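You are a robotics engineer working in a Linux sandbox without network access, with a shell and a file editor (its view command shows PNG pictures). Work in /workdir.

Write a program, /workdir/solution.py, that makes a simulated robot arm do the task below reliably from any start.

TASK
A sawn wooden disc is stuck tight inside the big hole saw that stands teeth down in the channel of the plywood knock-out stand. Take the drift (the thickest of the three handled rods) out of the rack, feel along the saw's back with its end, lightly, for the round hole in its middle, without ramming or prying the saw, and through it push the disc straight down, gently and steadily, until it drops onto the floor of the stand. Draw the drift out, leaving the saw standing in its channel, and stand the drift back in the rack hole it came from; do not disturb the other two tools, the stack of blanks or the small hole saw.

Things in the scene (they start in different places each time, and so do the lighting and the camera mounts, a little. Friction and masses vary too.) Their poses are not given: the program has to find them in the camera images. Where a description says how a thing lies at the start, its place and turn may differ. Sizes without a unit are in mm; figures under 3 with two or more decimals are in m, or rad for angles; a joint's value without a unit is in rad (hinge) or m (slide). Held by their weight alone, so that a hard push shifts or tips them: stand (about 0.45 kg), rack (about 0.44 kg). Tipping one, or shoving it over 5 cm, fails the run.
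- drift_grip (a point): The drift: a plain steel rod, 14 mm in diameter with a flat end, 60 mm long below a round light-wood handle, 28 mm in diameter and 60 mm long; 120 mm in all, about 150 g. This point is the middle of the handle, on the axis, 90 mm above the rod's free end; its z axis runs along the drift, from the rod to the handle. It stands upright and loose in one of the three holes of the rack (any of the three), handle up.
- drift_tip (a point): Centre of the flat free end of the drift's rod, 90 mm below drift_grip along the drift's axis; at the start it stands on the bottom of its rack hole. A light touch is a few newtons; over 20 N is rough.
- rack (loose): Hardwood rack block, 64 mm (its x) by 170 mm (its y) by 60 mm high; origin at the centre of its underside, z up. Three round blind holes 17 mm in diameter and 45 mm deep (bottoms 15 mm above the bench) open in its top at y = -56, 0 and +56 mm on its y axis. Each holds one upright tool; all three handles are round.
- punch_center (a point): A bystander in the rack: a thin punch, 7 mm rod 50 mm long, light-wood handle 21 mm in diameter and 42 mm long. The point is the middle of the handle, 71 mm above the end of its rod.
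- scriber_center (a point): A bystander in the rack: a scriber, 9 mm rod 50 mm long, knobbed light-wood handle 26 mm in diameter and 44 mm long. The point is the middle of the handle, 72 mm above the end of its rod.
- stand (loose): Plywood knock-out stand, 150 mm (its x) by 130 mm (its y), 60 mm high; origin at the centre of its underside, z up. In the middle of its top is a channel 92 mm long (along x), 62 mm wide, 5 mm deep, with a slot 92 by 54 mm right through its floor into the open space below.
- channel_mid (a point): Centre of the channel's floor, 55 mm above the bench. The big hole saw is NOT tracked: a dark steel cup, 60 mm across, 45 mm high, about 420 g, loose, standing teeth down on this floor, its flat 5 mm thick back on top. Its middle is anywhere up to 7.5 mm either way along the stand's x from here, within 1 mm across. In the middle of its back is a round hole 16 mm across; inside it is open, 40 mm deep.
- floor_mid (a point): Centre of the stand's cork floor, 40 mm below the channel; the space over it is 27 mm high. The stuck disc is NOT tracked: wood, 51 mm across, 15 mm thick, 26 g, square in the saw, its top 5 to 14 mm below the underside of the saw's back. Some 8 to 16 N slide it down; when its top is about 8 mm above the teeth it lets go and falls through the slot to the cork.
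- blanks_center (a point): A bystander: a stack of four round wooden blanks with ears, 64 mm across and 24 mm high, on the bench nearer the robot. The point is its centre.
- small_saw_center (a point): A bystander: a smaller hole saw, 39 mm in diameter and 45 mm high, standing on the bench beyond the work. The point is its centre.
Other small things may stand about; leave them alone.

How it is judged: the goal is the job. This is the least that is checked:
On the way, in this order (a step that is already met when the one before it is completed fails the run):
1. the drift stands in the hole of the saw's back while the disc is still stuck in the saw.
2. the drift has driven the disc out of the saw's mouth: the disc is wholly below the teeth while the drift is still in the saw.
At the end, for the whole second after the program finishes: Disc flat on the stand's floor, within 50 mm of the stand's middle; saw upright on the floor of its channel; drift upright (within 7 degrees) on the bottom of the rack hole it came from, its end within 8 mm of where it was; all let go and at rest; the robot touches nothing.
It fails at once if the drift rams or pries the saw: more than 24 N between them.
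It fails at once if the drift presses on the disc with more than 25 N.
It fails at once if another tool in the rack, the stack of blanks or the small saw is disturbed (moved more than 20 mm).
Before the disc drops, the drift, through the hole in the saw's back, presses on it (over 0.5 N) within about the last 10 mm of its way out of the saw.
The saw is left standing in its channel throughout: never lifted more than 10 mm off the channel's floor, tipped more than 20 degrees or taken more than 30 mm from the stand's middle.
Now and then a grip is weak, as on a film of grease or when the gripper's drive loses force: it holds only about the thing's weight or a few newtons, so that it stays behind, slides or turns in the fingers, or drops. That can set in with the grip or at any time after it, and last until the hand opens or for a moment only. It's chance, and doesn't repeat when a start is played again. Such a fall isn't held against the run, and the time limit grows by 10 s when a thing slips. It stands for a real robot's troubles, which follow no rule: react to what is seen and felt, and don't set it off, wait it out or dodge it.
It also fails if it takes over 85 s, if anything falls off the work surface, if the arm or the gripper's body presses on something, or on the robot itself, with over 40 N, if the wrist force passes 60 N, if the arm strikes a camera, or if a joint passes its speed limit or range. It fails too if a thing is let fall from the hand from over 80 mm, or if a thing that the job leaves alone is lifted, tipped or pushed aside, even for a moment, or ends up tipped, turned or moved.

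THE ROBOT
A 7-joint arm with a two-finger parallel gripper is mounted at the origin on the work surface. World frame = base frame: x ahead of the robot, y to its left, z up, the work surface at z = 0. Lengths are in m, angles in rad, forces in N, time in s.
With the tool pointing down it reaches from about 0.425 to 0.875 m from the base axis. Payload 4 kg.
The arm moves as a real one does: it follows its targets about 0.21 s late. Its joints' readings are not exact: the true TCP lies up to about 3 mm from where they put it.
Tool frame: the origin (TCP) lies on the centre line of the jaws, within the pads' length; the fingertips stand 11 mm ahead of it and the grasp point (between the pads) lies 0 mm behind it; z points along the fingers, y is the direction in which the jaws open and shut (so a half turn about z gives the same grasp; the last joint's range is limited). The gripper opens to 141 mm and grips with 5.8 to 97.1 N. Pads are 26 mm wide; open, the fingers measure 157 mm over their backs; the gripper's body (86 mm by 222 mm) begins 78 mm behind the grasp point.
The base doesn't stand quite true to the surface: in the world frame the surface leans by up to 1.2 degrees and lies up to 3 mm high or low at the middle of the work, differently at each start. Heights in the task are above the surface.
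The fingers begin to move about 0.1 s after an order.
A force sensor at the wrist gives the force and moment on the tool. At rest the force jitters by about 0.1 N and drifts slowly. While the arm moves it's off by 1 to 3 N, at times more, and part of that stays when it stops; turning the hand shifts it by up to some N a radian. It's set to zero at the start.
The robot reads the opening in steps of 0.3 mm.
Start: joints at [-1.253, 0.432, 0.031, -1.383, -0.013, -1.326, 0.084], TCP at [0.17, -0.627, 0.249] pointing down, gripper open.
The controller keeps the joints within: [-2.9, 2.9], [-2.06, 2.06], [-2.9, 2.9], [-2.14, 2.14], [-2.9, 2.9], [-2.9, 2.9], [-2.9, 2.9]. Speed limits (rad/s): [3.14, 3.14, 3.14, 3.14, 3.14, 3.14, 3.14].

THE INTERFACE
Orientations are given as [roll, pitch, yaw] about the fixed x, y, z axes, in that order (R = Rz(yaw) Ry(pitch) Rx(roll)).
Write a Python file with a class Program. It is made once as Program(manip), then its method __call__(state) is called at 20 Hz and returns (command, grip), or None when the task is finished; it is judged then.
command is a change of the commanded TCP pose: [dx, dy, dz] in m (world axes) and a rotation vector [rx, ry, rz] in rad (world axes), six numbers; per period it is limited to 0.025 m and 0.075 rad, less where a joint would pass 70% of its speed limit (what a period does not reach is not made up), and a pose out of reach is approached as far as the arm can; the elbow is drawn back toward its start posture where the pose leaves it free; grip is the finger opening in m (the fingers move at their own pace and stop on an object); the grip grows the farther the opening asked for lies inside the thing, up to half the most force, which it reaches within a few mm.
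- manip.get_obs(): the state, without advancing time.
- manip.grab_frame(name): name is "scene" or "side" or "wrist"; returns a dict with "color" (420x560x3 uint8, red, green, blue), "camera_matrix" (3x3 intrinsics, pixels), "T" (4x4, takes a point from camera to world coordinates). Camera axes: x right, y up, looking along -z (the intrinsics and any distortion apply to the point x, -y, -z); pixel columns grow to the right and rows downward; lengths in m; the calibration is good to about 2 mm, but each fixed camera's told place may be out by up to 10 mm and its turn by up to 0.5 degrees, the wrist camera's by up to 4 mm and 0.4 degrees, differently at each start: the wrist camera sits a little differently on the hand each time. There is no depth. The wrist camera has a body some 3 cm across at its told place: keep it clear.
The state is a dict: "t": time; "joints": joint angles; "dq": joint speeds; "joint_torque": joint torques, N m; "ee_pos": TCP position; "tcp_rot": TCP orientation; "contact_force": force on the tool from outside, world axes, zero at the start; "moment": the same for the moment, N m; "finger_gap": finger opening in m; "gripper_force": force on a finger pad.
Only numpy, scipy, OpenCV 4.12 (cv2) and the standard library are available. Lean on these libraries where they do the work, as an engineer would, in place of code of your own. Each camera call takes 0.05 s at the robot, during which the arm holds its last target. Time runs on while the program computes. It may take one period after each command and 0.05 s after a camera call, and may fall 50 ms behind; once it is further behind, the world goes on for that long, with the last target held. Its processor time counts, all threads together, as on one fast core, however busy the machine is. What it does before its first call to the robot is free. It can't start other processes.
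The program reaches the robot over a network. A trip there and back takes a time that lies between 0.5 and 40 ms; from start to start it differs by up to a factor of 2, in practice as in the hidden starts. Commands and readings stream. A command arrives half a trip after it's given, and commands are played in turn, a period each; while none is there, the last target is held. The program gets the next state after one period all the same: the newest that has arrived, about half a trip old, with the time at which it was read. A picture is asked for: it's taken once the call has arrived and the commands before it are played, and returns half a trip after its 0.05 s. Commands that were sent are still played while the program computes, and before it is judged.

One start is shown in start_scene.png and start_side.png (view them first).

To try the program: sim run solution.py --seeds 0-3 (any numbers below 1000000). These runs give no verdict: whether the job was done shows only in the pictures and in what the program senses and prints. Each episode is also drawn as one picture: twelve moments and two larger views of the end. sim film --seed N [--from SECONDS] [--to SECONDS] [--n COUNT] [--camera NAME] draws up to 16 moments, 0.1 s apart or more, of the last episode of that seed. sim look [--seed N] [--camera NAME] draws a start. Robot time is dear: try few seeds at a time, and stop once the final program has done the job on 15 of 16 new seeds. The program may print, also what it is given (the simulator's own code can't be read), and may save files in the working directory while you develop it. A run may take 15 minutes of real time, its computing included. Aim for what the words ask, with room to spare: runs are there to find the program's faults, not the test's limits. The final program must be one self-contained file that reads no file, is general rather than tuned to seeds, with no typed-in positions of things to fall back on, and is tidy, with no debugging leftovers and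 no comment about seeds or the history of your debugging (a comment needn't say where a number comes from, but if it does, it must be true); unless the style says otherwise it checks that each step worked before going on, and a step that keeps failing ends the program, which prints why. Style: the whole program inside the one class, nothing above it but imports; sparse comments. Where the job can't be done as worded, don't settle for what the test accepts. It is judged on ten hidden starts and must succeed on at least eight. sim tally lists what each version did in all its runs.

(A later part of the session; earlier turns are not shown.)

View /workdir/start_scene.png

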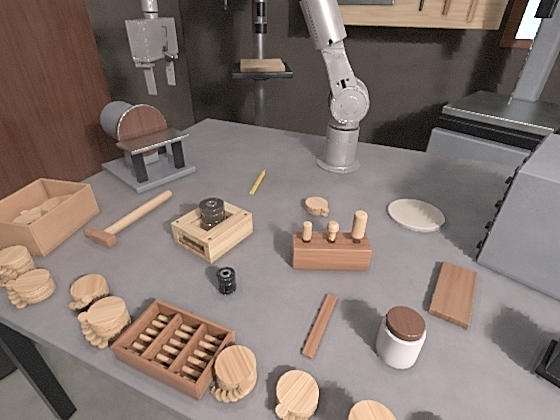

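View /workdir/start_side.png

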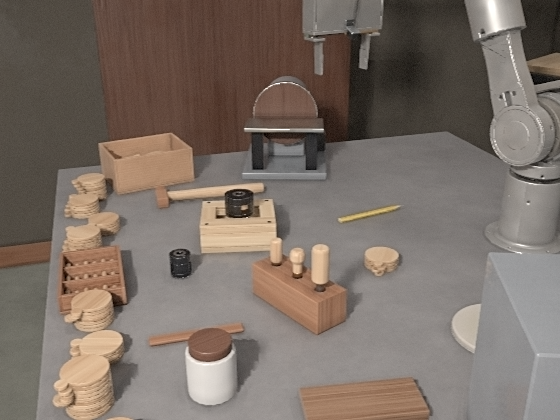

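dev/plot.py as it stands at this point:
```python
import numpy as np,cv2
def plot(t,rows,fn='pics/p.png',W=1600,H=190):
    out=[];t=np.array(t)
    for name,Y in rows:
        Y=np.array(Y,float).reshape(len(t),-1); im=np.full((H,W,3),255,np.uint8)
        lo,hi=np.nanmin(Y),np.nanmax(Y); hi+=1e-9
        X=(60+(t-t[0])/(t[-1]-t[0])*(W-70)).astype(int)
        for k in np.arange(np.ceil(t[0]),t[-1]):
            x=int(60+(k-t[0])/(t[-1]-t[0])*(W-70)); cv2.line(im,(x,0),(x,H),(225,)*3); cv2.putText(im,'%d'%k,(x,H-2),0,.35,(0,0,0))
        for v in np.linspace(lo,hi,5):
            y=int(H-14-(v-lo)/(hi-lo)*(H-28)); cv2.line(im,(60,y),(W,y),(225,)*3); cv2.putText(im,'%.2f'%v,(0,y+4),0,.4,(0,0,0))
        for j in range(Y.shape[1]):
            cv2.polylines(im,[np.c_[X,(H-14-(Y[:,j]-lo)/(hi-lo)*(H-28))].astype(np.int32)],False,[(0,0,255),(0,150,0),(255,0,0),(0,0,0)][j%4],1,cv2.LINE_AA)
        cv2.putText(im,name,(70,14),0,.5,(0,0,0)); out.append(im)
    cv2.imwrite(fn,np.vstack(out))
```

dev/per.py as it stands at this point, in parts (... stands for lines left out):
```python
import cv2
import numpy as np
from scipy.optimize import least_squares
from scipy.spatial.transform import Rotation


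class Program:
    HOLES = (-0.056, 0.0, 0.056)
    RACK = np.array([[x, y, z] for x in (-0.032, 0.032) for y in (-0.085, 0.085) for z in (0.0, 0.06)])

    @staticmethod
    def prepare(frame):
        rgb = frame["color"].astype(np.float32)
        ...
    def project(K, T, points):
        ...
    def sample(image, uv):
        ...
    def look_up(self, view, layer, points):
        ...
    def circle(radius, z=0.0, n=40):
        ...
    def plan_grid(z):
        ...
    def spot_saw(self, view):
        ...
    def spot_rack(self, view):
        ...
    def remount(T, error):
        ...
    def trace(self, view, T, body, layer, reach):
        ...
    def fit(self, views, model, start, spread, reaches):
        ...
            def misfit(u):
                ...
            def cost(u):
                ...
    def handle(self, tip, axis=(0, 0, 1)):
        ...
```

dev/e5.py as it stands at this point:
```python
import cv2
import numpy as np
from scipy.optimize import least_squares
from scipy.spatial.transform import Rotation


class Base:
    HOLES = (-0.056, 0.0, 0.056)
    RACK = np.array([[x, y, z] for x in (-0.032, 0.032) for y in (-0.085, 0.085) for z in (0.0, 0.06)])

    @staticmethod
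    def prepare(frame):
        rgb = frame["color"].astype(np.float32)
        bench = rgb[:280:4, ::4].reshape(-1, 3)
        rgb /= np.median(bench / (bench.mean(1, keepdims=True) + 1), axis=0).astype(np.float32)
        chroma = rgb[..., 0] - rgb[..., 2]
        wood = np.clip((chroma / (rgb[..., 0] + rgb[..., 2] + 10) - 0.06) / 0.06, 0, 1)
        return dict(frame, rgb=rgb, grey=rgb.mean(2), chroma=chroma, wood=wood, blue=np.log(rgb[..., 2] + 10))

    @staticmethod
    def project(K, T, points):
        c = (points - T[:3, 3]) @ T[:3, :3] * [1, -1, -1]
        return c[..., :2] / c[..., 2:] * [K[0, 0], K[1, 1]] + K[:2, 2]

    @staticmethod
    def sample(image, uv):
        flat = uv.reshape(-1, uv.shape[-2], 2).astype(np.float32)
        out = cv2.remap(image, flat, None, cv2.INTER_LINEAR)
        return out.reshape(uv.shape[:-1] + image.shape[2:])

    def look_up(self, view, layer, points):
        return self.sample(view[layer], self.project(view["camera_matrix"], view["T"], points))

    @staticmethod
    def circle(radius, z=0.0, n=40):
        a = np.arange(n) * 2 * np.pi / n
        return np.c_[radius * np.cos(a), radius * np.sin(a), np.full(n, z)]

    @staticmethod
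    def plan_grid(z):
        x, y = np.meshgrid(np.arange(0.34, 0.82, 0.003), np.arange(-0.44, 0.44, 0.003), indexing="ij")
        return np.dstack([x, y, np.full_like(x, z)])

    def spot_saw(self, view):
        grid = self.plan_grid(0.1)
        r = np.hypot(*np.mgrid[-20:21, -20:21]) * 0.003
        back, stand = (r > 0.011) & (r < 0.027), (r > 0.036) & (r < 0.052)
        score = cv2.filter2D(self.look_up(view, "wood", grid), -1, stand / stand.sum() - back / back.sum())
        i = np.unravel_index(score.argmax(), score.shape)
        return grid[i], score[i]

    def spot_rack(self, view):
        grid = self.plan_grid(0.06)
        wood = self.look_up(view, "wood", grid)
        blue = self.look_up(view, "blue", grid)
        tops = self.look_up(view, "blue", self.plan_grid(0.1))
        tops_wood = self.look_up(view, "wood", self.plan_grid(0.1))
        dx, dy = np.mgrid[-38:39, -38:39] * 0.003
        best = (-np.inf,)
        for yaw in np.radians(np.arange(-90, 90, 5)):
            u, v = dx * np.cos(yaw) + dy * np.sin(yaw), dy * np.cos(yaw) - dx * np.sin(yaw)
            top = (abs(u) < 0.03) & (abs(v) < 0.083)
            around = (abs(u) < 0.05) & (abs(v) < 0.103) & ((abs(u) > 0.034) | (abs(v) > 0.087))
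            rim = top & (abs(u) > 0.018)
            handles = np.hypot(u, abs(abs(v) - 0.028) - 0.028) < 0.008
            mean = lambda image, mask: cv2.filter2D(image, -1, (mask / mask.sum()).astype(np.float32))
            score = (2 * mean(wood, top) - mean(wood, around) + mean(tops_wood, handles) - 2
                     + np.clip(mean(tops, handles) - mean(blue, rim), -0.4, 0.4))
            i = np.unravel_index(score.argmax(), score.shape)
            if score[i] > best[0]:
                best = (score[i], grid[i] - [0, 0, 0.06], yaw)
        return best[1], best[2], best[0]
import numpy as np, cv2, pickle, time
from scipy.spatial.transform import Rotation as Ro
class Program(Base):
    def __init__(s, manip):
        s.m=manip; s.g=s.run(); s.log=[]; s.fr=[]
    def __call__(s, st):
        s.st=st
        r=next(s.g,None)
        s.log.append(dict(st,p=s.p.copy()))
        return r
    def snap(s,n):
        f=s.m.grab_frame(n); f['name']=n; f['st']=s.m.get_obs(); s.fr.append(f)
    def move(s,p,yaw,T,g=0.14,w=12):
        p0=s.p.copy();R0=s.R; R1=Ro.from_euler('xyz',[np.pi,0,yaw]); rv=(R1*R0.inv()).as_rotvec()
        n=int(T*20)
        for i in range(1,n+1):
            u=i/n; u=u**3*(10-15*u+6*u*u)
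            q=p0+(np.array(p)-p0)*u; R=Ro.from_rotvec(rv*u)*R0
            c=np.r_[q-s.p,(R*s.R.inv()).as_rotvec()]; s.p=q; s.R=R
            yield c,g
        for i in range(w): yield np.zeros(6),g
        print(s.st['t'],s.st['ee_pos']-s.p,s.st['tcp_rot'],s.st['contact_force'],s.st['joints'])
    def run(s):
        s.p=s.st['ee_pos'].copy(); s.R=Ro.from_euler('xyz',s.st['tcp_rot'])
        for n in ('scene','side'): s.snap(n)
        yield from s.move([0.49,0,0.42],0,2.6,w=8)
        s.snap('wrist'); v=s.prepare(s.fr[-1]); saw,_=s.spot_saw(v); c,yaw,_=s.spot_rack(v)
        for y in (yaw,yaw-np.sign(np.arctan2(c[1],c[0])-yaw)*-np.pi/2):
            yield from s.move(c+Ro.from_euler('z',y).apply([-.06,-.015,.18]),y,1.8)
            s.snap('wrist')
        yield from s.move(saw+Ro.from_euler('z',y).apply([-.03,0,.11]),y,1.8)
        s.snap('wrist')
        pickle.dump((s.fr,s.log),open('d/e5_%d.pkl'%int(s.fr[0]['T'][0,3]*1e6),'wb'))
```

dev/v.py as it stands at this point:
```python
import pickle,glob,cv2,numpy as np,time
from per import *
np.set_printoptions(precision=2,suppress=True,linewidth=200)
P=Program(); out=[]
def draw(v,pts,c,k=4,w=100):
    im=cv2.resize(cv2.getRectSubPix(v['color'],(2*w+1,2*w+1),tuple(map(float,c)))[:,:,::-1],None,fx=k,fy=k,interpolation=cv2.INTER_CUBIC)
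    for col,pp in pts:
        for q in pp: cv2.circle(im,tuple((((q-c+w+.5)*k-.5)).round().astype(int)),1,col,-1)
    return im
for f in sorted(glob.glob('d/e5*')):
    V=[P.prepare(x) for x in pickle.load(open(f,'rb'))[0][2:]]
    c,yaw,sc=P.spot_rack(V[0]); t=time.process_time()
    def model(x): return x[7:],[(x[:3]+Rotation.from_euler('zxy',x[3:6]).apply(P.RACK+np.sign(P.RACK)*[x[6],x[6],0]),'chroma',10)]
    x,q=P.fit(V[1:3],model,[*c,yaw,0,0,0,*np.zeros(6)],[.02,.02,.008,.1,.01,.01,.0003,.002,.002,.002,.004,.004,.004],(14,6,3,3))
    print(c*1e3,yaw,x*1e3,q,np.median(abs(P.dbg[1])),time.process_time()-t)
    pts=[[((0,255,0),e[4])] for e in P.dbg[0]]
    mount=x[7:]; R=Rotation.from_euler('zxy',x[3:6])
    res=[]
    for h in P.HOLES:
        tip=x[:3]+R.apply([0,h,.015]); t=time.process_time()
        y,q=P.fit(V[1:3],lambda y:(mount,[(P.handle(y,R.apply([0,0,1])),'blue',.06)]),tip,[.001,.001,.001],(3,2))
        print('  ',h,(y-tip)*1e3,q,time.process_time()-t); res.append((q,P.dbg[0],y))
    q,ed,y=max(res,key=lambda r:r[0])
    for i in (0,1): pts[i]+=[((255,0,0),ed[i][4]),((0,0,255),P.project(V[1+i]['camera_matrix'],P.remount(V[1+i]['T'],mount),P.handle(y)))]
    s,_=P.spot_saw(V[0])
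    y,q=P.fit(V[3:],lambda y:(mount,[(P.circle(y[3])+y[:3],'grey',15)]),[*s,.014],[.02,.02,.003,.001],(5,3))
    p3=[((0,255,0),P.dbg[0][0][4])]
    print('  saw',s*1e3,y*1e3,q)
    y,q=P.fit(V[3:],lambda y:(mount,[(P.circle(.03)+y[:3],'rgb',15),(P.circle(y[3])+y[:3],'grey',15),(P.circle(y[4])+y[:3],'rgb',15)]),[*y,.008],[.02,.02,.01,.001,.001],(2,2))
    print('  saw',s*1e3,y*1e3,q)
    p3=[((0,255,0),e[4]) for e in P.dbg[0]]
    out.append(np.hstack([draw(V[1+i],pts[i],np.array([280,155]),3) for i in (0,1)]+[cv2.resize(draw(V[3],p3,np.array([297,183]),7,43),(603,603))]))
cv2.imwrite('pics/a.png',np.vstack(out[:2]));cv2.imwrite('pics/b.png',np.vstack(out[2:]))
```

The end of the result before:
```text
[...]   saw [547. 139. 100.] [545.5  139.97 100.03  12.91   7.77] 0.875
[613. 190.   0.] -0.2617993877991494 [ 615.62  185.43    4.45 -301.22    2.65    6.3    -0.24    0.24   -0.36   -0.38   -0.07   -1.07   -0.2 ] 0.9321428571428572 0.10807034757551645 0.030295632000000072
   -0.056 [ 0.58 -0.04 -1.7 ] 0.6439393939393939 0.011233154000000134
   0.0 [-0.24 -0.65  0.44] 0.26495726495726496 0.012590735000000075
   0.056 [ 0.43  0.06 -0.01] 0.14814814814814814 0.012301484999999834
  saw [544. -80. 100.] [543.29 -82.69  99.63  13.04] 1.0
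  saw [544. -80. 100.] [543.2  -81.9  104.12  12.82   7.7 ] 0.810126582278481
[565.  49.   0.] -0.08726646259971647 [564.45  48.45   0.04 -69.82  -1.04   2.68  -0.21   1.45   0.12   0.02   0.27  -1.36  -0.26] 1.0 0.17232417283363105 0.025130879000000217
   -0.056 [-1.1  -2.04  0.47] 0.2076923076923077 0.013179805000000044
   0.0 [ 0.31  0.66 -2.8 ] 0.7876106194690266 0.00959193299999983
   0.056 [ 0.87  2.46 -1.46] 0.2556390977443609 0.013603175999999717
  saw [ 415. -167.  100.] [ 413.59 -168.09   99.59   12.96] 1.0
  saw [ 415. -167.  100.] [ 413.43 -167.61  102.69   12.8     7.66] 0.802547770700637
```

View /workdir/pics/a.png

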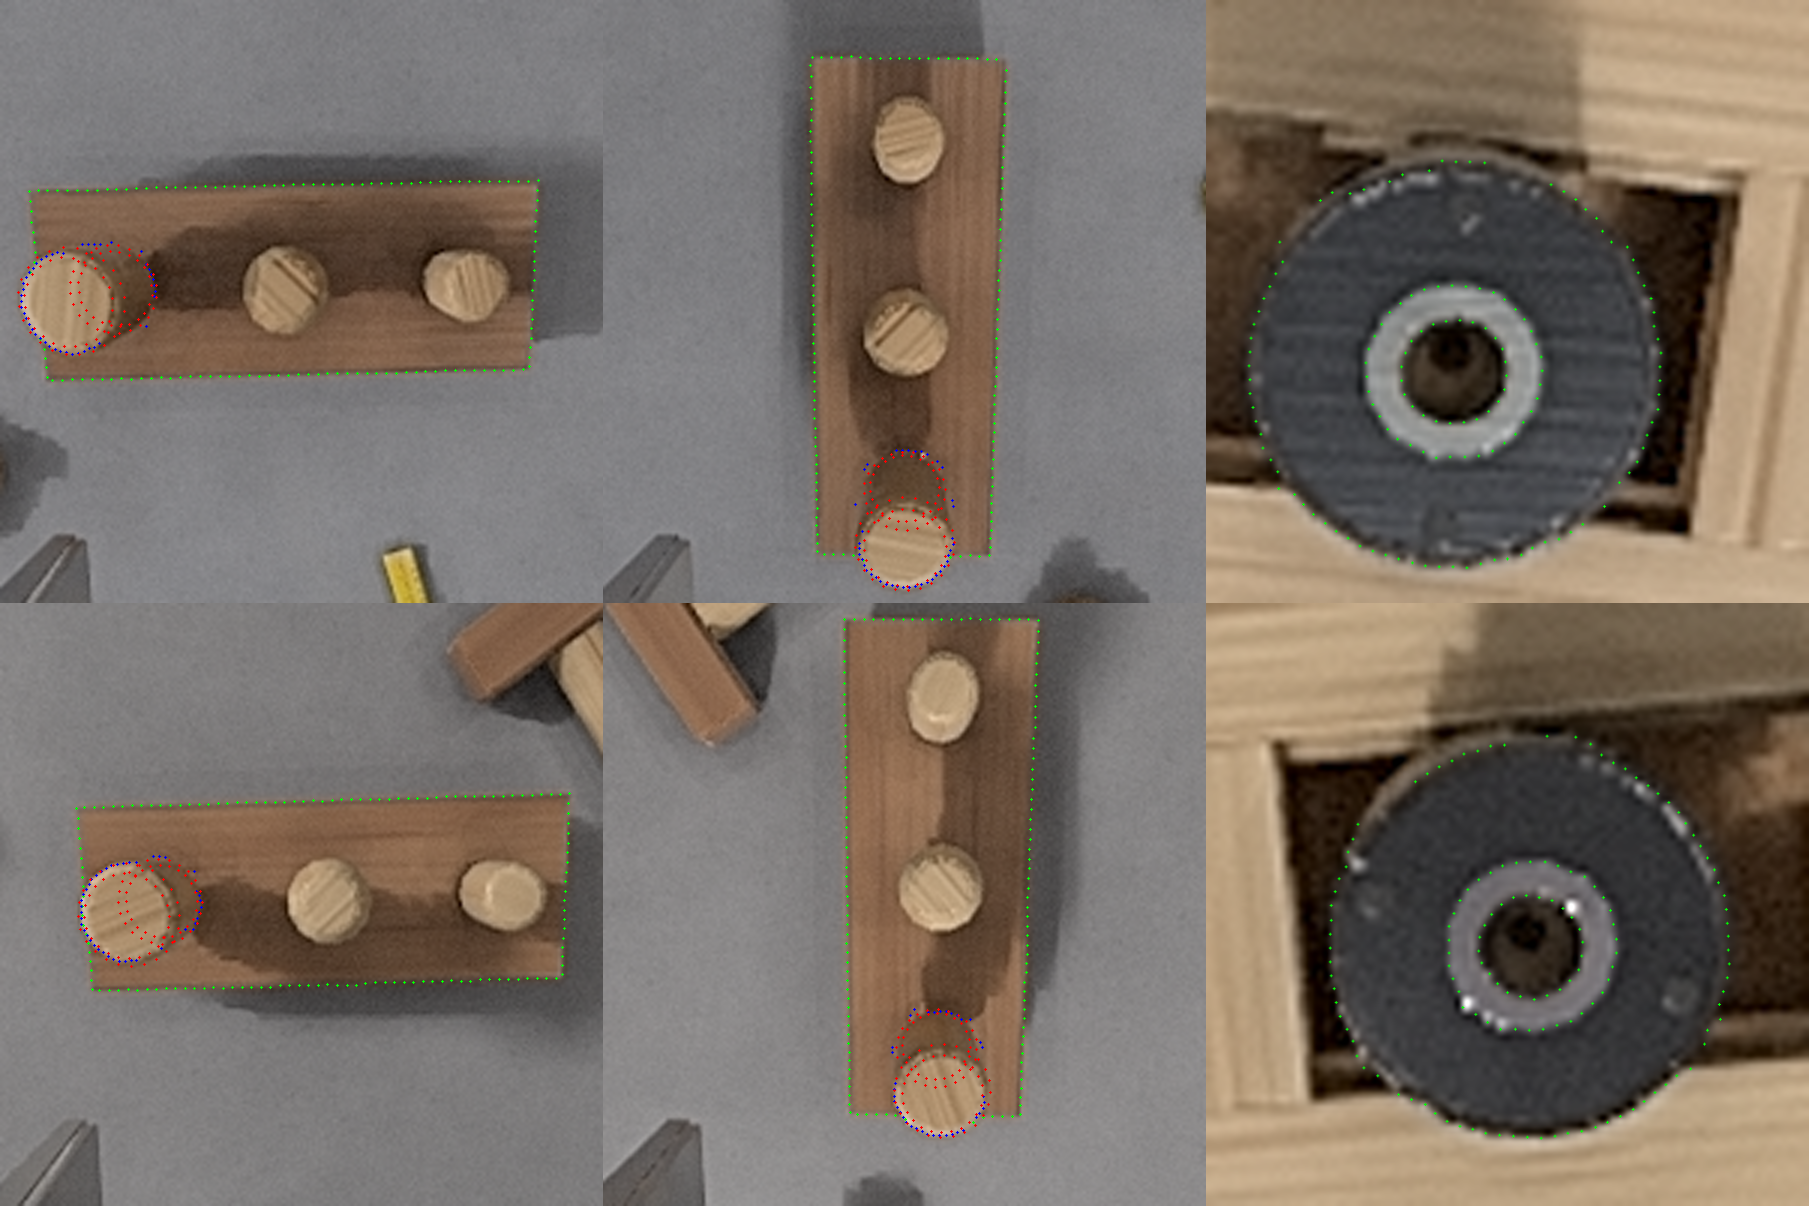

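```bash
cd /workdir; cp dev/per.py dev/n1.py; cat >> dev/n1.py <<'E'

    def __init__(self, manip):
        self.manip = manip
        self.state = manip.get_obs()
        self.p, self.R = self.pose()
        self.grip = 0.14
        self.mount = np.zeros(6)
        self.steps = self.job()

    def __call__(self, state):
        self.state = state
        return next(self.steps, None)

    def pose(self):
        return np.array(self.state["ee_pos"]), Rotation.from_euler("xyz", self.state["tcp_rot"])

    def snap(self, name="wrist"):
        return self.prepare(self.manip.grab_frame(name))

    @staticmethod
    def down(yaw):
        return Rotation.from_euler("xyz", [np.pi, 0, yaw])

    def step(self, shift=(0, 0, 0), trim=(0, 0, 0)):
        self.p = self.p + shift
        return np.r_[np.add(shift, trim), 0, 0, 0], self.grip

    def wait(self, seconds):
        for _ in range(round(seconds * 20)):
            yield self.step()

    def move(self, p, R=None, speed=0.25):
        p0, R0 = self.p, self.R
        turn = np.zeros(3) if R is None else (R * R0.inv()).as_rotvec()
        d = np.linalg.norm(p - p0)
        n = int(20 * max(0.4 + d / speed, 1.45 * np.linalg.norm(turn)))
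        u = np.linspace(0, 1, n + 1)
        for du in np.diff(u ** 3 * (10 - 15 * u + 6 * u * u)):
            self.p, self.R = self.p + du * (p - p0), Rotation.from_rotvec(du * turn) * self.R
            yield np.r_[du * (p - p0), du * turn], self.grip

    def settle(self, tol=0.0003, most=1.5):
        yield from self.wait(0.5)
        for _ in range(int(most * 20)):
            p, R = self.pose()
            if np.linalg.norm(self.p - p) < tol:
                return
            yield 0.1 * np.r_[self.p - p, (self.R * R.inv()).as_rotvec()], self.grip

    def tare(self):
        f = []
        for _ in range(5):
            yield self.step()
            f.append(self.state["contact_force"])
        self.zero = np.mean(f, axis=0)

    def force(self):
        return self.state["contact_force"] - self.zero

    def job(self):
        Z = np.array([0, 0, 1.0])
        yield from self.move(np.array([0.49, 0, 0.42]), self.down(0), 0.35)
        yield from self.wait(0.4)
        over = self.snap()
        saw, _ = self.spot_saw(over)
        c, yaw, _ = self.spot_rack(over)
        views = []
        for y in (yaw, yaw + np.sign(np.arctan2(c[1], c[0]) - yaw) * np.pi / 2):
            yield from self.move(c + self.down(y).apply([-0.06, 0.015, -0.18]), self.down(y))
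            yield from self.settle(0.001)
            views.append(self.snap())
        def model(x): return x[7:],[(x[:3]+Rotation.from_euler('zxy',x[3:6]).apply(self.RACK+np.sign(self.RACK)*[x[6],x[6],0]),'chroma',10)]
        x,q=self.fit(views,model,[*c,yaw,0,0,0,*np.zeros(6)],[.02,.02,.008,.1,.01,.01,.0003,.002,.002,.002,.004,.004,.004],(14,6,3,3))
        self.mount=mount=x[7:]; R=Rotation.from_euler('zxy',x[3:6]); res=[]
        for h in self.HOLES:
            tip=x[:3]+R.apply([0,h,.015])
            t,q=self.fit(views,lambda t:(mount,[(self.circle(.014,.116)+t,'blue',.06)]),tip,[.001,.001,.001],(3,2))
            res.append((q,tip)); print(q,(t-tip)*1e3)
        home=max(res,key=lambda r:r[0])[1]
        self.grip=0.06
        Rg=self.down(y+x[3]-yaw)
        yield from self.move(home+0.145*Z,Rg)
        yield from self.move(home+0.09*Z,speed=0.1)
        yield from self.settle()
        self.snap()
        yield from self.tare()
        self.grip=0.018
        yield from self.wait(0.8)
        tip=self.pose()[1].inv().apply(home-self.pose()[0]); tip[1]=0; print('tip',tip)
        self.snap()
        yield from self.move(self.p+0.11*Z,speed=0.12)
        self.snap()
        saw[2]+=x[2]
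        yield from self.move(saw+self.R.apply([-.07,.015,-.115]))
        yield from self.settle(0.001)
        v=self.snap()
        s,q=self.fit([v],lambda s:(mount,[(self.circle(.013)+s,'grey',15)]),saw,[.02,.02,.0003],(6,3))
        s,q=self.fit([v],lambda s:(mount,[(self.circle(.03)+s,'rgb',15),(self.circle(.0129)+s,'grey',15),(self.circle(.0078)+s,'rgb',15)]),s,[.02,.02,.005],(2,2))
        print('saw',s,q)
        side=np.cross(Z,s); side/=np.linalg.norm(side)
        goal=s-self.R.apply(tip)
        yield from self.move(goal+0.006*side+0.012*Z)
        yield from self.settle()
        self.snap()
        yield from self.tare()
        while self.force()[2]<1.2: yield self.step(-0.00015*Z)
        print('touch',self.state['t'],self.pose()[0]-goal)
        yield from self.wait(1.0)
        self.snap()
        top=self.pose()[0][2]
        for i in range(120):
            d=(goal-self.p)*[1,1,0]; d*=min(1,0.0001/(np.linalg.norm(d)+1e-9))
            yield self.step(d+Z*np.clip((self.force()[2]-3)*0.00002,-.0002,.0002))
            if self.pose()[0][2]<top-0.003: break
        else: return
        print('in',self.state['t'],self.pose()[0]-goal)
        i=0
        while self.pose()[0][2]>top-0.042 and self.force()[2]<20:
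            yield self.step(-0.00025*Z); i+=1
            if i%60==0: self.snap()
        yield from self.wait(0.5)
        for n in ('wrist','scene','side'): self.snap(n)
        yield from self.move(self.p+0.065*Z,speed=0.08)
        yield from self.move(saw+self.R.apply([-.07,.015,-.115]))
        yield from self.wait(0.4); self.snap()
        goal=home-self.R.apply(tip)
        yield from self.move(goal+0.11*Z)
        yield from self.move(goal+0.055*Z,speed=0.1)
        yield from self.settle()
        self.snap()
        yield from self.tare()
        while self.force()[2]<2.5: yield self.step(-(0.0003 if abs(self.p[2]-goal[2]-.025)>.018 else .001)*Z)
        print('bottom',self.state['t'],self.pose()[0]-goal)
        self.grip=0.06
        yield from self.wait(0.6)
        yield from self.move(self.p+0.08*Z)
        yield from self.wait(0.4); self.snap()
E
cat > dev/wrap.py <<'E'
import sys
src=open(sys.argv[1]).read().replace('class Program:','class Base:')
extra=open(sys.argv[2]).read() if len(sys.argv)>2 else ''
open('dev/run.py','w').write(src+'''

import pickle, traceback
class Tap:
    def __init__(s,m): s.m=m; s.fr=[]
    def get_obs(s): return s.m.get_obs()
    def grab_frame(s,n):
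        f=s.m.grab_frame(n); s.fr.append(dict(f,name=n,st=s.m.get_obs())); return f
class Program(Base):
    def __init__(s,m):
        np.set_printoptions(precision=4,suppress=True,linewidth=200)
        s.tap=Tap(m); s.log=[]; s.saved=False; Base.__init__(s,s.tap)
    def __call__(s,st):
        try: r=Base.__call__(s,st)
        except Exception: print(traceback.format_exc()); r=None
        s.log.append(dict(st,p=s.p.copy(),grip=s.grip))
        if r is None or (st['t']>84 and not s.saved):
            s.saved=True
            n='d/r_%d.pkl'%int(s.tap.fr[0]['camera_matrix'][0,0]*1e4); print(n)
            pickle.dump((s.tap.fr,s.log),open(n,'wb'))
        return r
'''+extra)
E
cat > dev/show.py <<'E'
import pickle,sys,cv2,numpy as np
from plot import plot
fr,log=pickle.load(open(sys.argv[1],'rb'))
a,b=(float(x) for x in sys.argv[2:4]) if len(sys.argv)>2 else (0,999)
log=[l for l in log if a<l['t']<b]
g=lambda k:np.array([l[k] for l in log])
plot(g('t'),[(n,np.c_[g('p')[:,i],g('ee_pos')[:,i]]*1e3) for i,n in enumerate('xyz')]+[('F',g('contact_force')),('Fxy',g('contact_force')[:,:2]),('gap,gripF',np.c_[np.minimum(g('finger_gap')*1e3,50),g('gripper_force')])])
ims=[]
for f in fr:
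    if a<f['st']['t']<b:
        im=cv2.resize(f['color'][70:320,160:410,::-1],(400,400),interpolation=cv2.INTER_CUBIC); cv2.putText(im,'%.1f'%f['st']['t'],(5,20),0,.7,(0,255,0),2); ims.append(im)
ims=ims[:20]
while len(ims)%5: ims.append(ims[0]*0)
if ims: cv2.imwrite('pics/a.png',np.vstack([np.hstack(ims[i:i+5]) for i in range(0,len(ims),5)]))
E
python3 dev/wrap.py dev/n1.py; sim run dev/run.py --seeds 5; python3 dev/show.py $(ls -t d/r_*|head -1)
```

View /workdir/pics/a.png

View /workdir/pics/p.png

```text
seed 5: ran (34.1 s, 0.47 s of it while the program computed)
  peaks (forces smoothed over 0.04 s; joint_speed as a share of its limit): {'wrist_N': 6.11, 'joint_speed': 0.42}
  printed:
    0.2 [ 1.2828  0.0976 -0.7078]
    0.1559633027522936 [-0.2698  0.9459 -0.1099]
    0.47572815533980584 [ 0.4711 -0.9708 -2.6412]
    tip [0.     0.     0.0913]
    saw [0.5462 0.1397 0.1001] 0.852760736196319
    touch 25.6667 [-0.0007  0.0061 -0.0005]
    d/r_2943188.pkl
seed 5 drawn, picture: /workdir/pics/film_16_5.png
1 run
```

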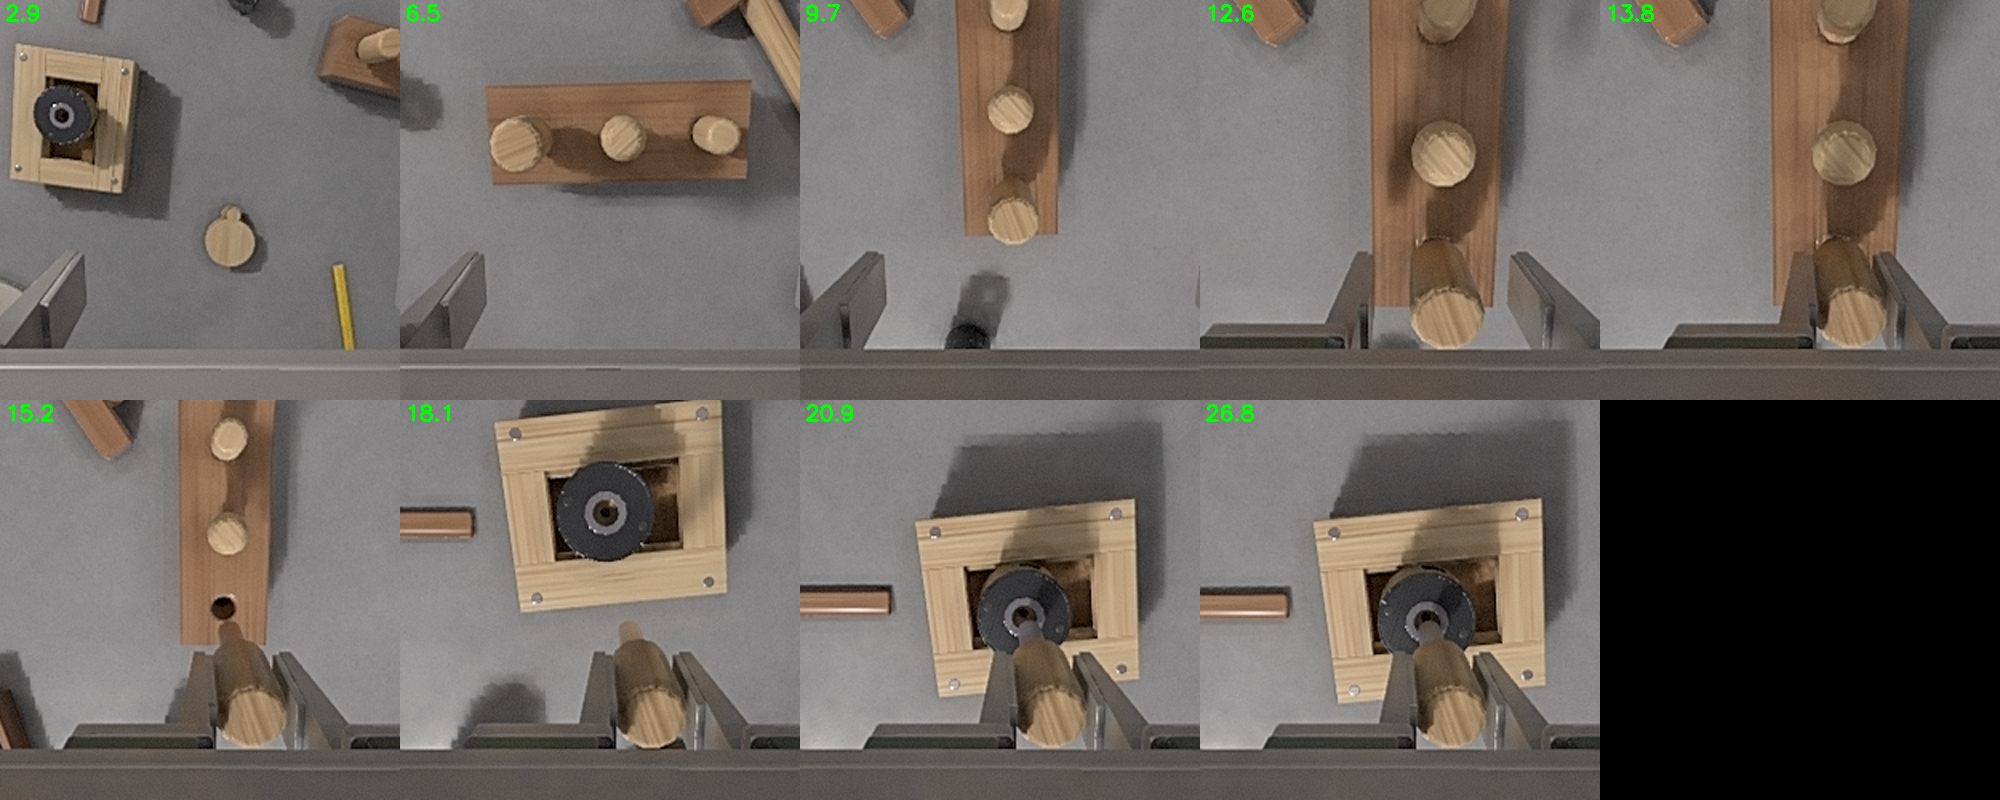

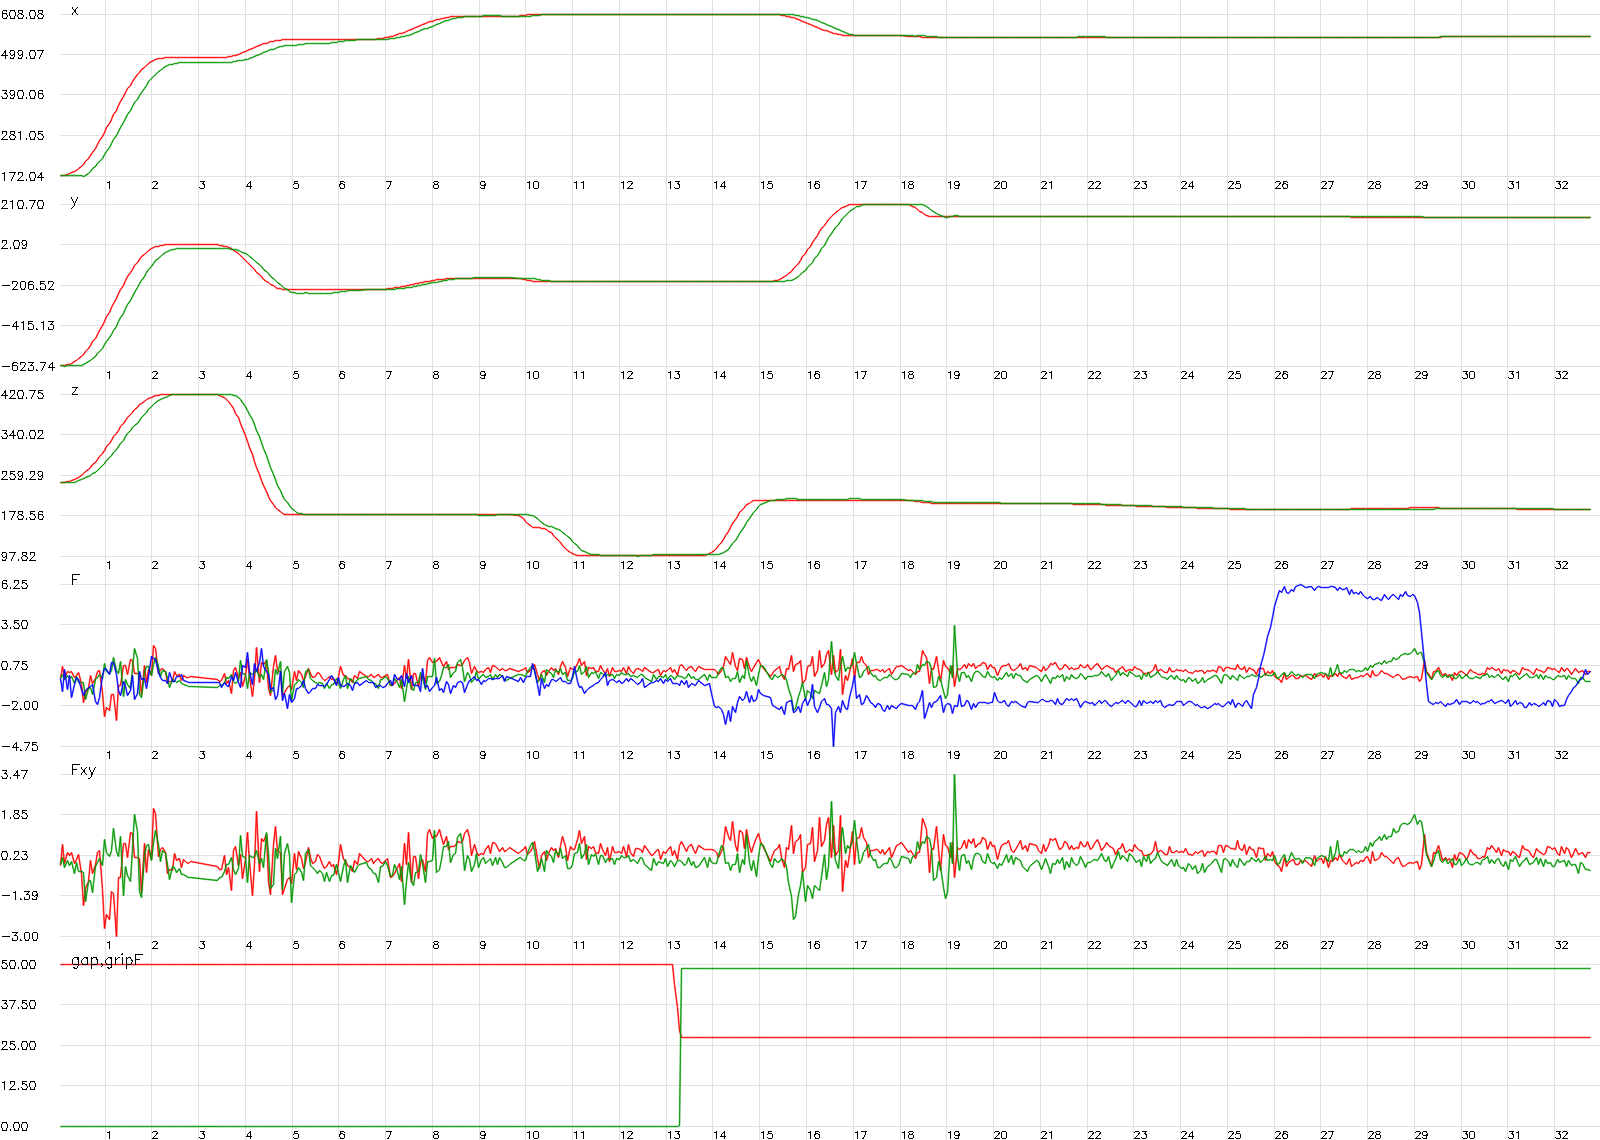

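```bash
cd /workdir; python3 dev/show.py $(ls -t d/r_*|head -1) 19.5 34
```

View /workdir/pics/p.png

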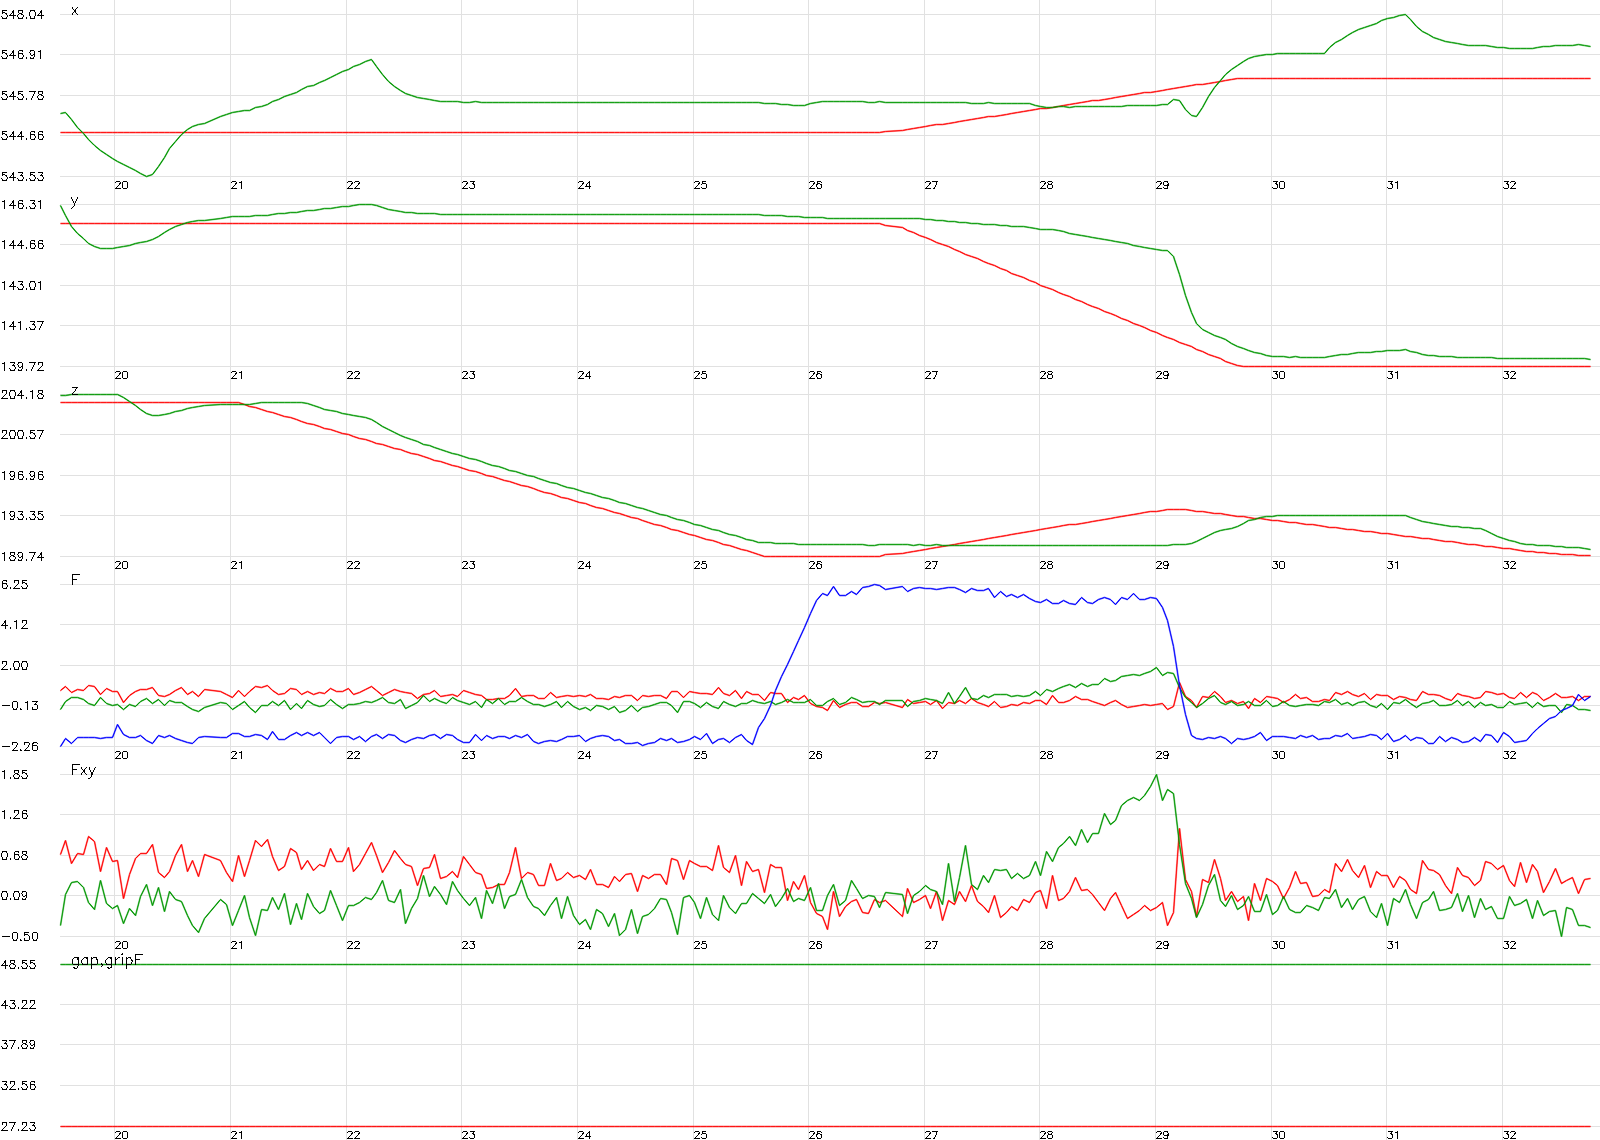

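```bash
cd /workdir; cat > dev/v.py <<'E'
import pickle,glob,numpy as np
from scipy.spatial.transform import Rotation as Ro
np.set_printoptions(precision=2,suppress=True,linewidth=200)
for f in sorted(glob.glob('d/e5*')):
    fr,log=pickle.load(open(f,'rb')); print(f,log[0]['ee_pos']*1e3, log[0]['tcp_rot']*1e3)
    for x in fr[2:]:
        i=max(i for i,l in enumerate(log) if l['t']<x['st']['t']-.03)
        print('  ',[ (log[j]['ee_pos']-log[i-1]['p'])*1e3 for j in (i-4,i-2,i)], x['st']['tcp_rot']*1e3)
fr,log=pickle.load(open('d/r_2943188.pkl','rb'))
for l in log:
    if 25.2<l['t']<26.3 or 28.8<l['t']<29.6: print(round(l['t'],2),l['p']*1e3,l['ee_pos']*1e3,(l['ee_pos']+Ro.from_euler('xyz',l['tcp_rot']).apply([0,0,.091]))*1e3,l['contact_force'],l['joint_torque'])
E
python3 dev/v.py
```

```text
d/e5_1088181.pkl [ 174.45 -623.29  247.01] [-3137.49     6.98 -1301.96]
   [array([-7.45, -8.27,  1.22]), array([-6.82, -8.13,  1.27]), array([-6.51, -8.11,  1.3 ])] [3137.45   -6.96   -4.71]
   [array([-5.37, -6.2 ,  1.83]), array([-5.78, -6.88,  1.6 ]), array([-6.17, -7.26,  1.39])] [3137.58   -6.36  -90.39]
   [array([-6.13, -7.96,  1.14]), array([-6.14, -7.92,  1.27]), array([-6.16, -7.89,  1.35])] [ 3137.78    -7.03 -1629.21]
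   [array([-6.25, -8.5 ,  1.46]), array([-6.09, -8.48,  1.49]), array([-6.11, -8.28,  1.47])] [ 3137.68    -7.42 -1629.24]
d/e5_1108100.pkl [ 173.   -623.71  244.19] [-3140.9     11.82 -1301.52]
   [array([-6.18, -8.03,  3.87]), array([-5.56, -8.03,  3.94]), array([-5.26, -8.08,  3.97])] [3140.86  -11.77   -5.04]
   [array([-5.24, -6.05,  4.05]), array([-5.14, -6.83,  4.09]), array([-5.11, -7.33,  4.11])] [3140.91  -11.58 -265.93]
   [array([-4.14, -7.66,  3.14]), array([-3.73, -7.79,  2.78]), array([-3.28, -8.  ,  3.49])] [ 3141.39   -12.03 -1803.87]
   [array([-4.9 , -8.4 ,  5.44]), array([-4.85, -7.93,  5.46]), array([-4.94, -7.54,  4.96])] [-3141.48   -11.73 -1802.16]
d/e5_1109735.pkl [ 169.86 -626.87  249.27] [-3140.31     2.21 -1307.07]
   [array([-3.6 , -5.53, -1.23]), array([-2.94, -5.59, -1.22]), array([-2.93, -5.71, -1.23])] [3139.97   -0.2     0.29]
   [array([-4.46, -7.02, -1.94]), array([-3.92, -6.67, -1.66]), array([-3.19, -6.14, -1.4 ])] [3138.94   -1.15 -261.13]
   [array([-2.29, -3.71, -1.15]), array([-2.43, -2.51, -1.14]), array([-2.33, -3.5 , -1.13])] [3140.21   -2.79 1278.81]
   [array([-1.8 , -2.53, -1.31]), array([-2.24, -3.69, -1.28]), array([-2.58, -4.49, -1.24])] [3140.99   -2.17 1276.23]
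d/e5_1138664.pkl [ 170.08 -627.23  249.27] [-3140.15     1.07 -1307.12]
   [array([-3.54, -5.22, -1.24]), array([-2.98, -5.3 , -1.24]), array([-2.72, -5.43, -1.23])] [3140.05   -1.04   -0.39]
   [array([-3.04, -5.48, -1.27]), array([-3.73, -5.5 , -1.88]), array([-4.43, -5.54, -2.38])] [3138.9     2.17  -86.18]
   [array([-2.11, -3.46, -1.19]), array([-2.19, -1.52, -1.16]), array([-2.22, -2.05, -1.14])] [3139.75   -1.05 1454.65]
   [array([-0.06, -0.84, -1.23]), array([-1.02, -2.52, -1.19]), array([-1.92, -4.15, -1.17])] [3139.97   -1.37 1448.69]
25.22 [544.75 145.53 190.94] [545.57 145.87 191.99] [545.69 145.91 100.99] [ 0.81 -0.27 -1.89] [  1.37 -20.52  -3.95  11.32  -0.4    0.63  -0.17]
25.27 [544.75 145.53 190.79] [545.57 145.87 191.84] [545.69 145.91 100.84] [ 0.5   0.08 -1.84] [  1.37 -20.52  -3.94  11.33  -0.4    0.63  -0.15]
25.32 [544.75 145.53 190.64] [545.57 145.86 191.68] [545.68 145.9  100.68] [ 0.42 -0.08 -2.07] [  1.37 -20.52  -3.95  11.33  -0.38   0.65  -0.15]
25.37 [544.75 145.53 190.49] [545.58 145.88 191.55] [545.7  145.93 100.55] [ 0.67 -0.17 -1.81] [  1.36 -20.52  -3.94  11.32  -0.4    0.62  -0.15]
25.42 [544.75 145.53 190.34] [545.58 145.87 191.39] [545.69 145.91 100.39] [ 0.23 -0.02 -1.64] [  1.37 -20.53  -3.94  11.31  -0.39   0.63  -0.16]
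25.47 [544.75 145.53 190.19] [545.57 145.88 191.24] [545.69 145.92 100.24] [ 0.58 -0.02 -1.98] [  1.36 -20.56  -3.94  11.32  -0.41   0.63  -0.16]
25.52 [544.75 145.53 190.04] [545.57 145.88 191.09] [545.69 145.92 100.09] [ 0.43  0.12 -2.19] [  1.37 -20.54  -3.95  11.32  -0.4    0.64  -0.17]
25.57 [544.75 145.53 189.89] [545.57 145.88 190.94] [545.68 145.92  99.94] [ 0.46  0.04 -1.28] [  1.36 -20.51  -3.95  11.27  -0.38   0.66  -0.14]
25.62 [544.75 145.53 189.74] [545.55 145.86 190.92] [545.66 145.89  99.92] [ 0.14 -0.02 -0.81] [  1.32 -19.91  -3.93  10.98  -0.37   0.67  -0.15]
25.67 [544.75 145.53 189.74] [545.55 145.85 190.91] [545.65 145.89  99.91] [ 0.54  0.1  -0.14] [  1.33 -19.69  -3.94  10.74  -0.35   0.68  -0.15]
25.72 [544.75 145.53 189.74] [545.54 145.83 190.88] [545.65 145.86  99.88] [ 0.5  -0.07  0.65] [  1.3  -19.36  -3.93  10.5   -0.35   0.66  -0.17]
25.77 [544.75 145.53 189.74] [545.52 145.83 190.86] [545.62 145.86  99.86] [0.49 0.05 1.38] [  1.29 -18.96  -3.92  10.24  -0.34   0.64  -0.15]
25.82 [544.75 145.53 189.74] [545.52 145.82 190.84] [545.61 145.84  99.84] [0.02 0.18 2.03] [  1.25 -18.6   -3.89   9.99  -0.31   0.66  -0.14]
25.87 [544.75 145.53 189.74] [545.5  145.8  190.81] [545.6  145.82  99.81] [0.29 0.01 2.71] [  1.26 -18.27  -3.88   9.76  -0.29   0.66  -0.14]
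25.92 [544.75 145.53 189.74] [545.5  145.78 190.8 ] [545.59 145.8   99.8 ] [0.18 0.05 3.27] [  1.26 -17.99  -3.86   9.56  -0.27   0.67  -0.17]
25.97 [544.75 145.53 189.74] [545.51 145.76 190.79] [545.6  145.77  99.79] [0.38 0.02 3.94] [  1.26 -17.69  -3.83   9.36  -0.26   0.66  -0.16]
26.02 [544.75 145.53 189.74] [545.54 145.76 190.77] [545.65 145.78  99.77] [-0.02  0.21  4.7 ] [  1.25 -17.34  -3.8    9.2   -0.22   0.75  -0.15]
26.07 [544.75 145.53 189.74] [545.58 145.75 190.75] [545.7  145.77  99.75] [-0.17 -0.13  5.41] [  1.26 -17.02  -3.75   9.04  -0.23   0.83  -0.16]
26.12 [544.75 145.53 189.74] [545.6  145.75 190.74] [545.73 145.77  99.74] [-0.21 -0.13  5.78] [  1.24 -16.84  -3.72   8.93  -0.2    0.87  -0.15]
26.17 [544.75 145.53 189.74] [545.6  145.74 190.73] [545.73 145.76  99.73] [-0.41  0.09  5.65] [  1.24 -16.78  -3.73   8.93  -0.18   0.88  -0.14]
26.22 [544.75 145.53 189.74] [545.6  145.74 190.74] [545.73 145.76  99.74] [0.15 0.26 6.1 ] [  1.23 -16.76  -3.73   8.94  -0.2    0.88  -0.16]
26.27 [544.75 145.53 189.74] [545.6  145.74 190.74] [545.73 145.76  99.74] [-0.22 -0.05  5.66] [  1.25 -16.74  -3.72   8.96  -0.19   0.89  -0.15]
28.81 [545.79 141.46 193.42] [545.49 144.64 190.68] [545.53 144.77  99.68] [-0.18  1.51  5.73] [ -3.22 -23.55  -4.66  14.64  -0.65  -0.67  -0.16]
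28.86 [545.82 141.36 193.5 ] [545.48 144.57 190.68] [545.53 144.71  99.68] [-0.12  1.46  5.46] [ -3.27 -23.72  -4.69  14.78  -0.68  -0.67  -0.16]
28.91 [545.84 141.27 193.58] [545.49 144.54 190.68] [545.53 144.68  99.68] [-0.06  1.54  5.44] [ -3.31 -23.91  -4.74  14.92  -0.72  -0.66  -0.15]
28.96 [545.87 141.17 193.67] [545.49 144.5  190.67] [545.53 144.65  99.67] [-0.13  1.67  5.52] [ -3.34 -24.1   -4.77  15.04  -0.71  -0.67  -0.15]
29.01 [545.89 141.07 193.75] [545.5  144.45 190.67] [545.53 144.61  99.67] [-0.08  1.85  5.47] [ -3.37 -24.29  -4.81  15.2   -0.74  -0.66  -0.17]
29.06 [545.92 140.98 193.83] [545.51 144.42 190.69] [545.54 144.58  99.69] [-0.01  1.46  5.02] [ -3.38 -24.47  -4.87  15.06  -0.78  -0.66  -0.15]
29.11 [545.94 140.88 193.89] [545.53 144.41 190.7 ] [545.55 144.57  99.7 ] [-0.34  1.63  4.31] [ -3.52 -25.02  -4.99  15.33  -0.79  -0.67  -0.15]
29.16 [545.97 140.78 193.92] [545.66 144.17 190.73] [545.69 144.33  99.73] [-0.16  1.57  2.98] [ -3.21 -26.37  -4.81  15.97  -0.95  -0.67  -0.13]
29.21 [545.99 140.69 193.91] [545.62 143.45 190.78] [545.6  143.57  99.78] [1.06 0.82 0.9 ] [ -2.66 -27.79  -4.31  16.81  -1.05  -0.82  -0.16]
29.26 [546.01 140.59 193.87] [545.39 142.58 190.81] [545.26 142.64  99.81] [ 0.33  0.27 -0.59] [ -2.25 -29.26  -3.94  17.65  -1.16  -0.7   -0.16]
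29.31 [546.04 140.49 193.81] [545.2  141.9  190.87] [544.99 141.91  99.87] [ 0.15  0.05 -1.7 ] [ -2.17 -30.76  -3.89  18.27  -1.24  -0.64  -0.16]
29.36 [546.06 140.4  193.75] [545.19 141.44 191.  ] [544.92 141.44 100.  ] [-0.22 -0.23 -1.84] [ -2.14 -32.25  -3.87  18.52  -1.34  -0.61  -0.17]
29.41 [546.09 140.3  193.69] [545.43 141.19 191.3 ] [545.18 141.19 100.3 ] [ 0.33 -0.04 -1.93] [ -2.2  -33.7   -3.91  18.3   -1.43  -0.63  -0.16]
29.46 [546.11 140.2  193.62] [545.73 141.09 191.57] [545.51 141.1  100.57] [ 0.28  0.24 -1.81] [ -2.27 -35.09  -3.86  18.25  -1.52  -0.67  -0.15]
29.51 [546.14 140.1  193.56] [546.   140.98 191.8 ] [545.81 141.   100.8 ] [ 0.61  0.4  -1.86] [ -2.24 -36.42  -3.83  18.24  -1.63  -0.65  -0.15]
29.56 [546.16 140.01 193.5 ] [546.2  140.88 191.98] [546.03 140.91 100.98] [ 0.34  0.02 -1.76] [ -2.25 -37.73  -3.82  18.24  -1.71  -0.65  -0.15]
```

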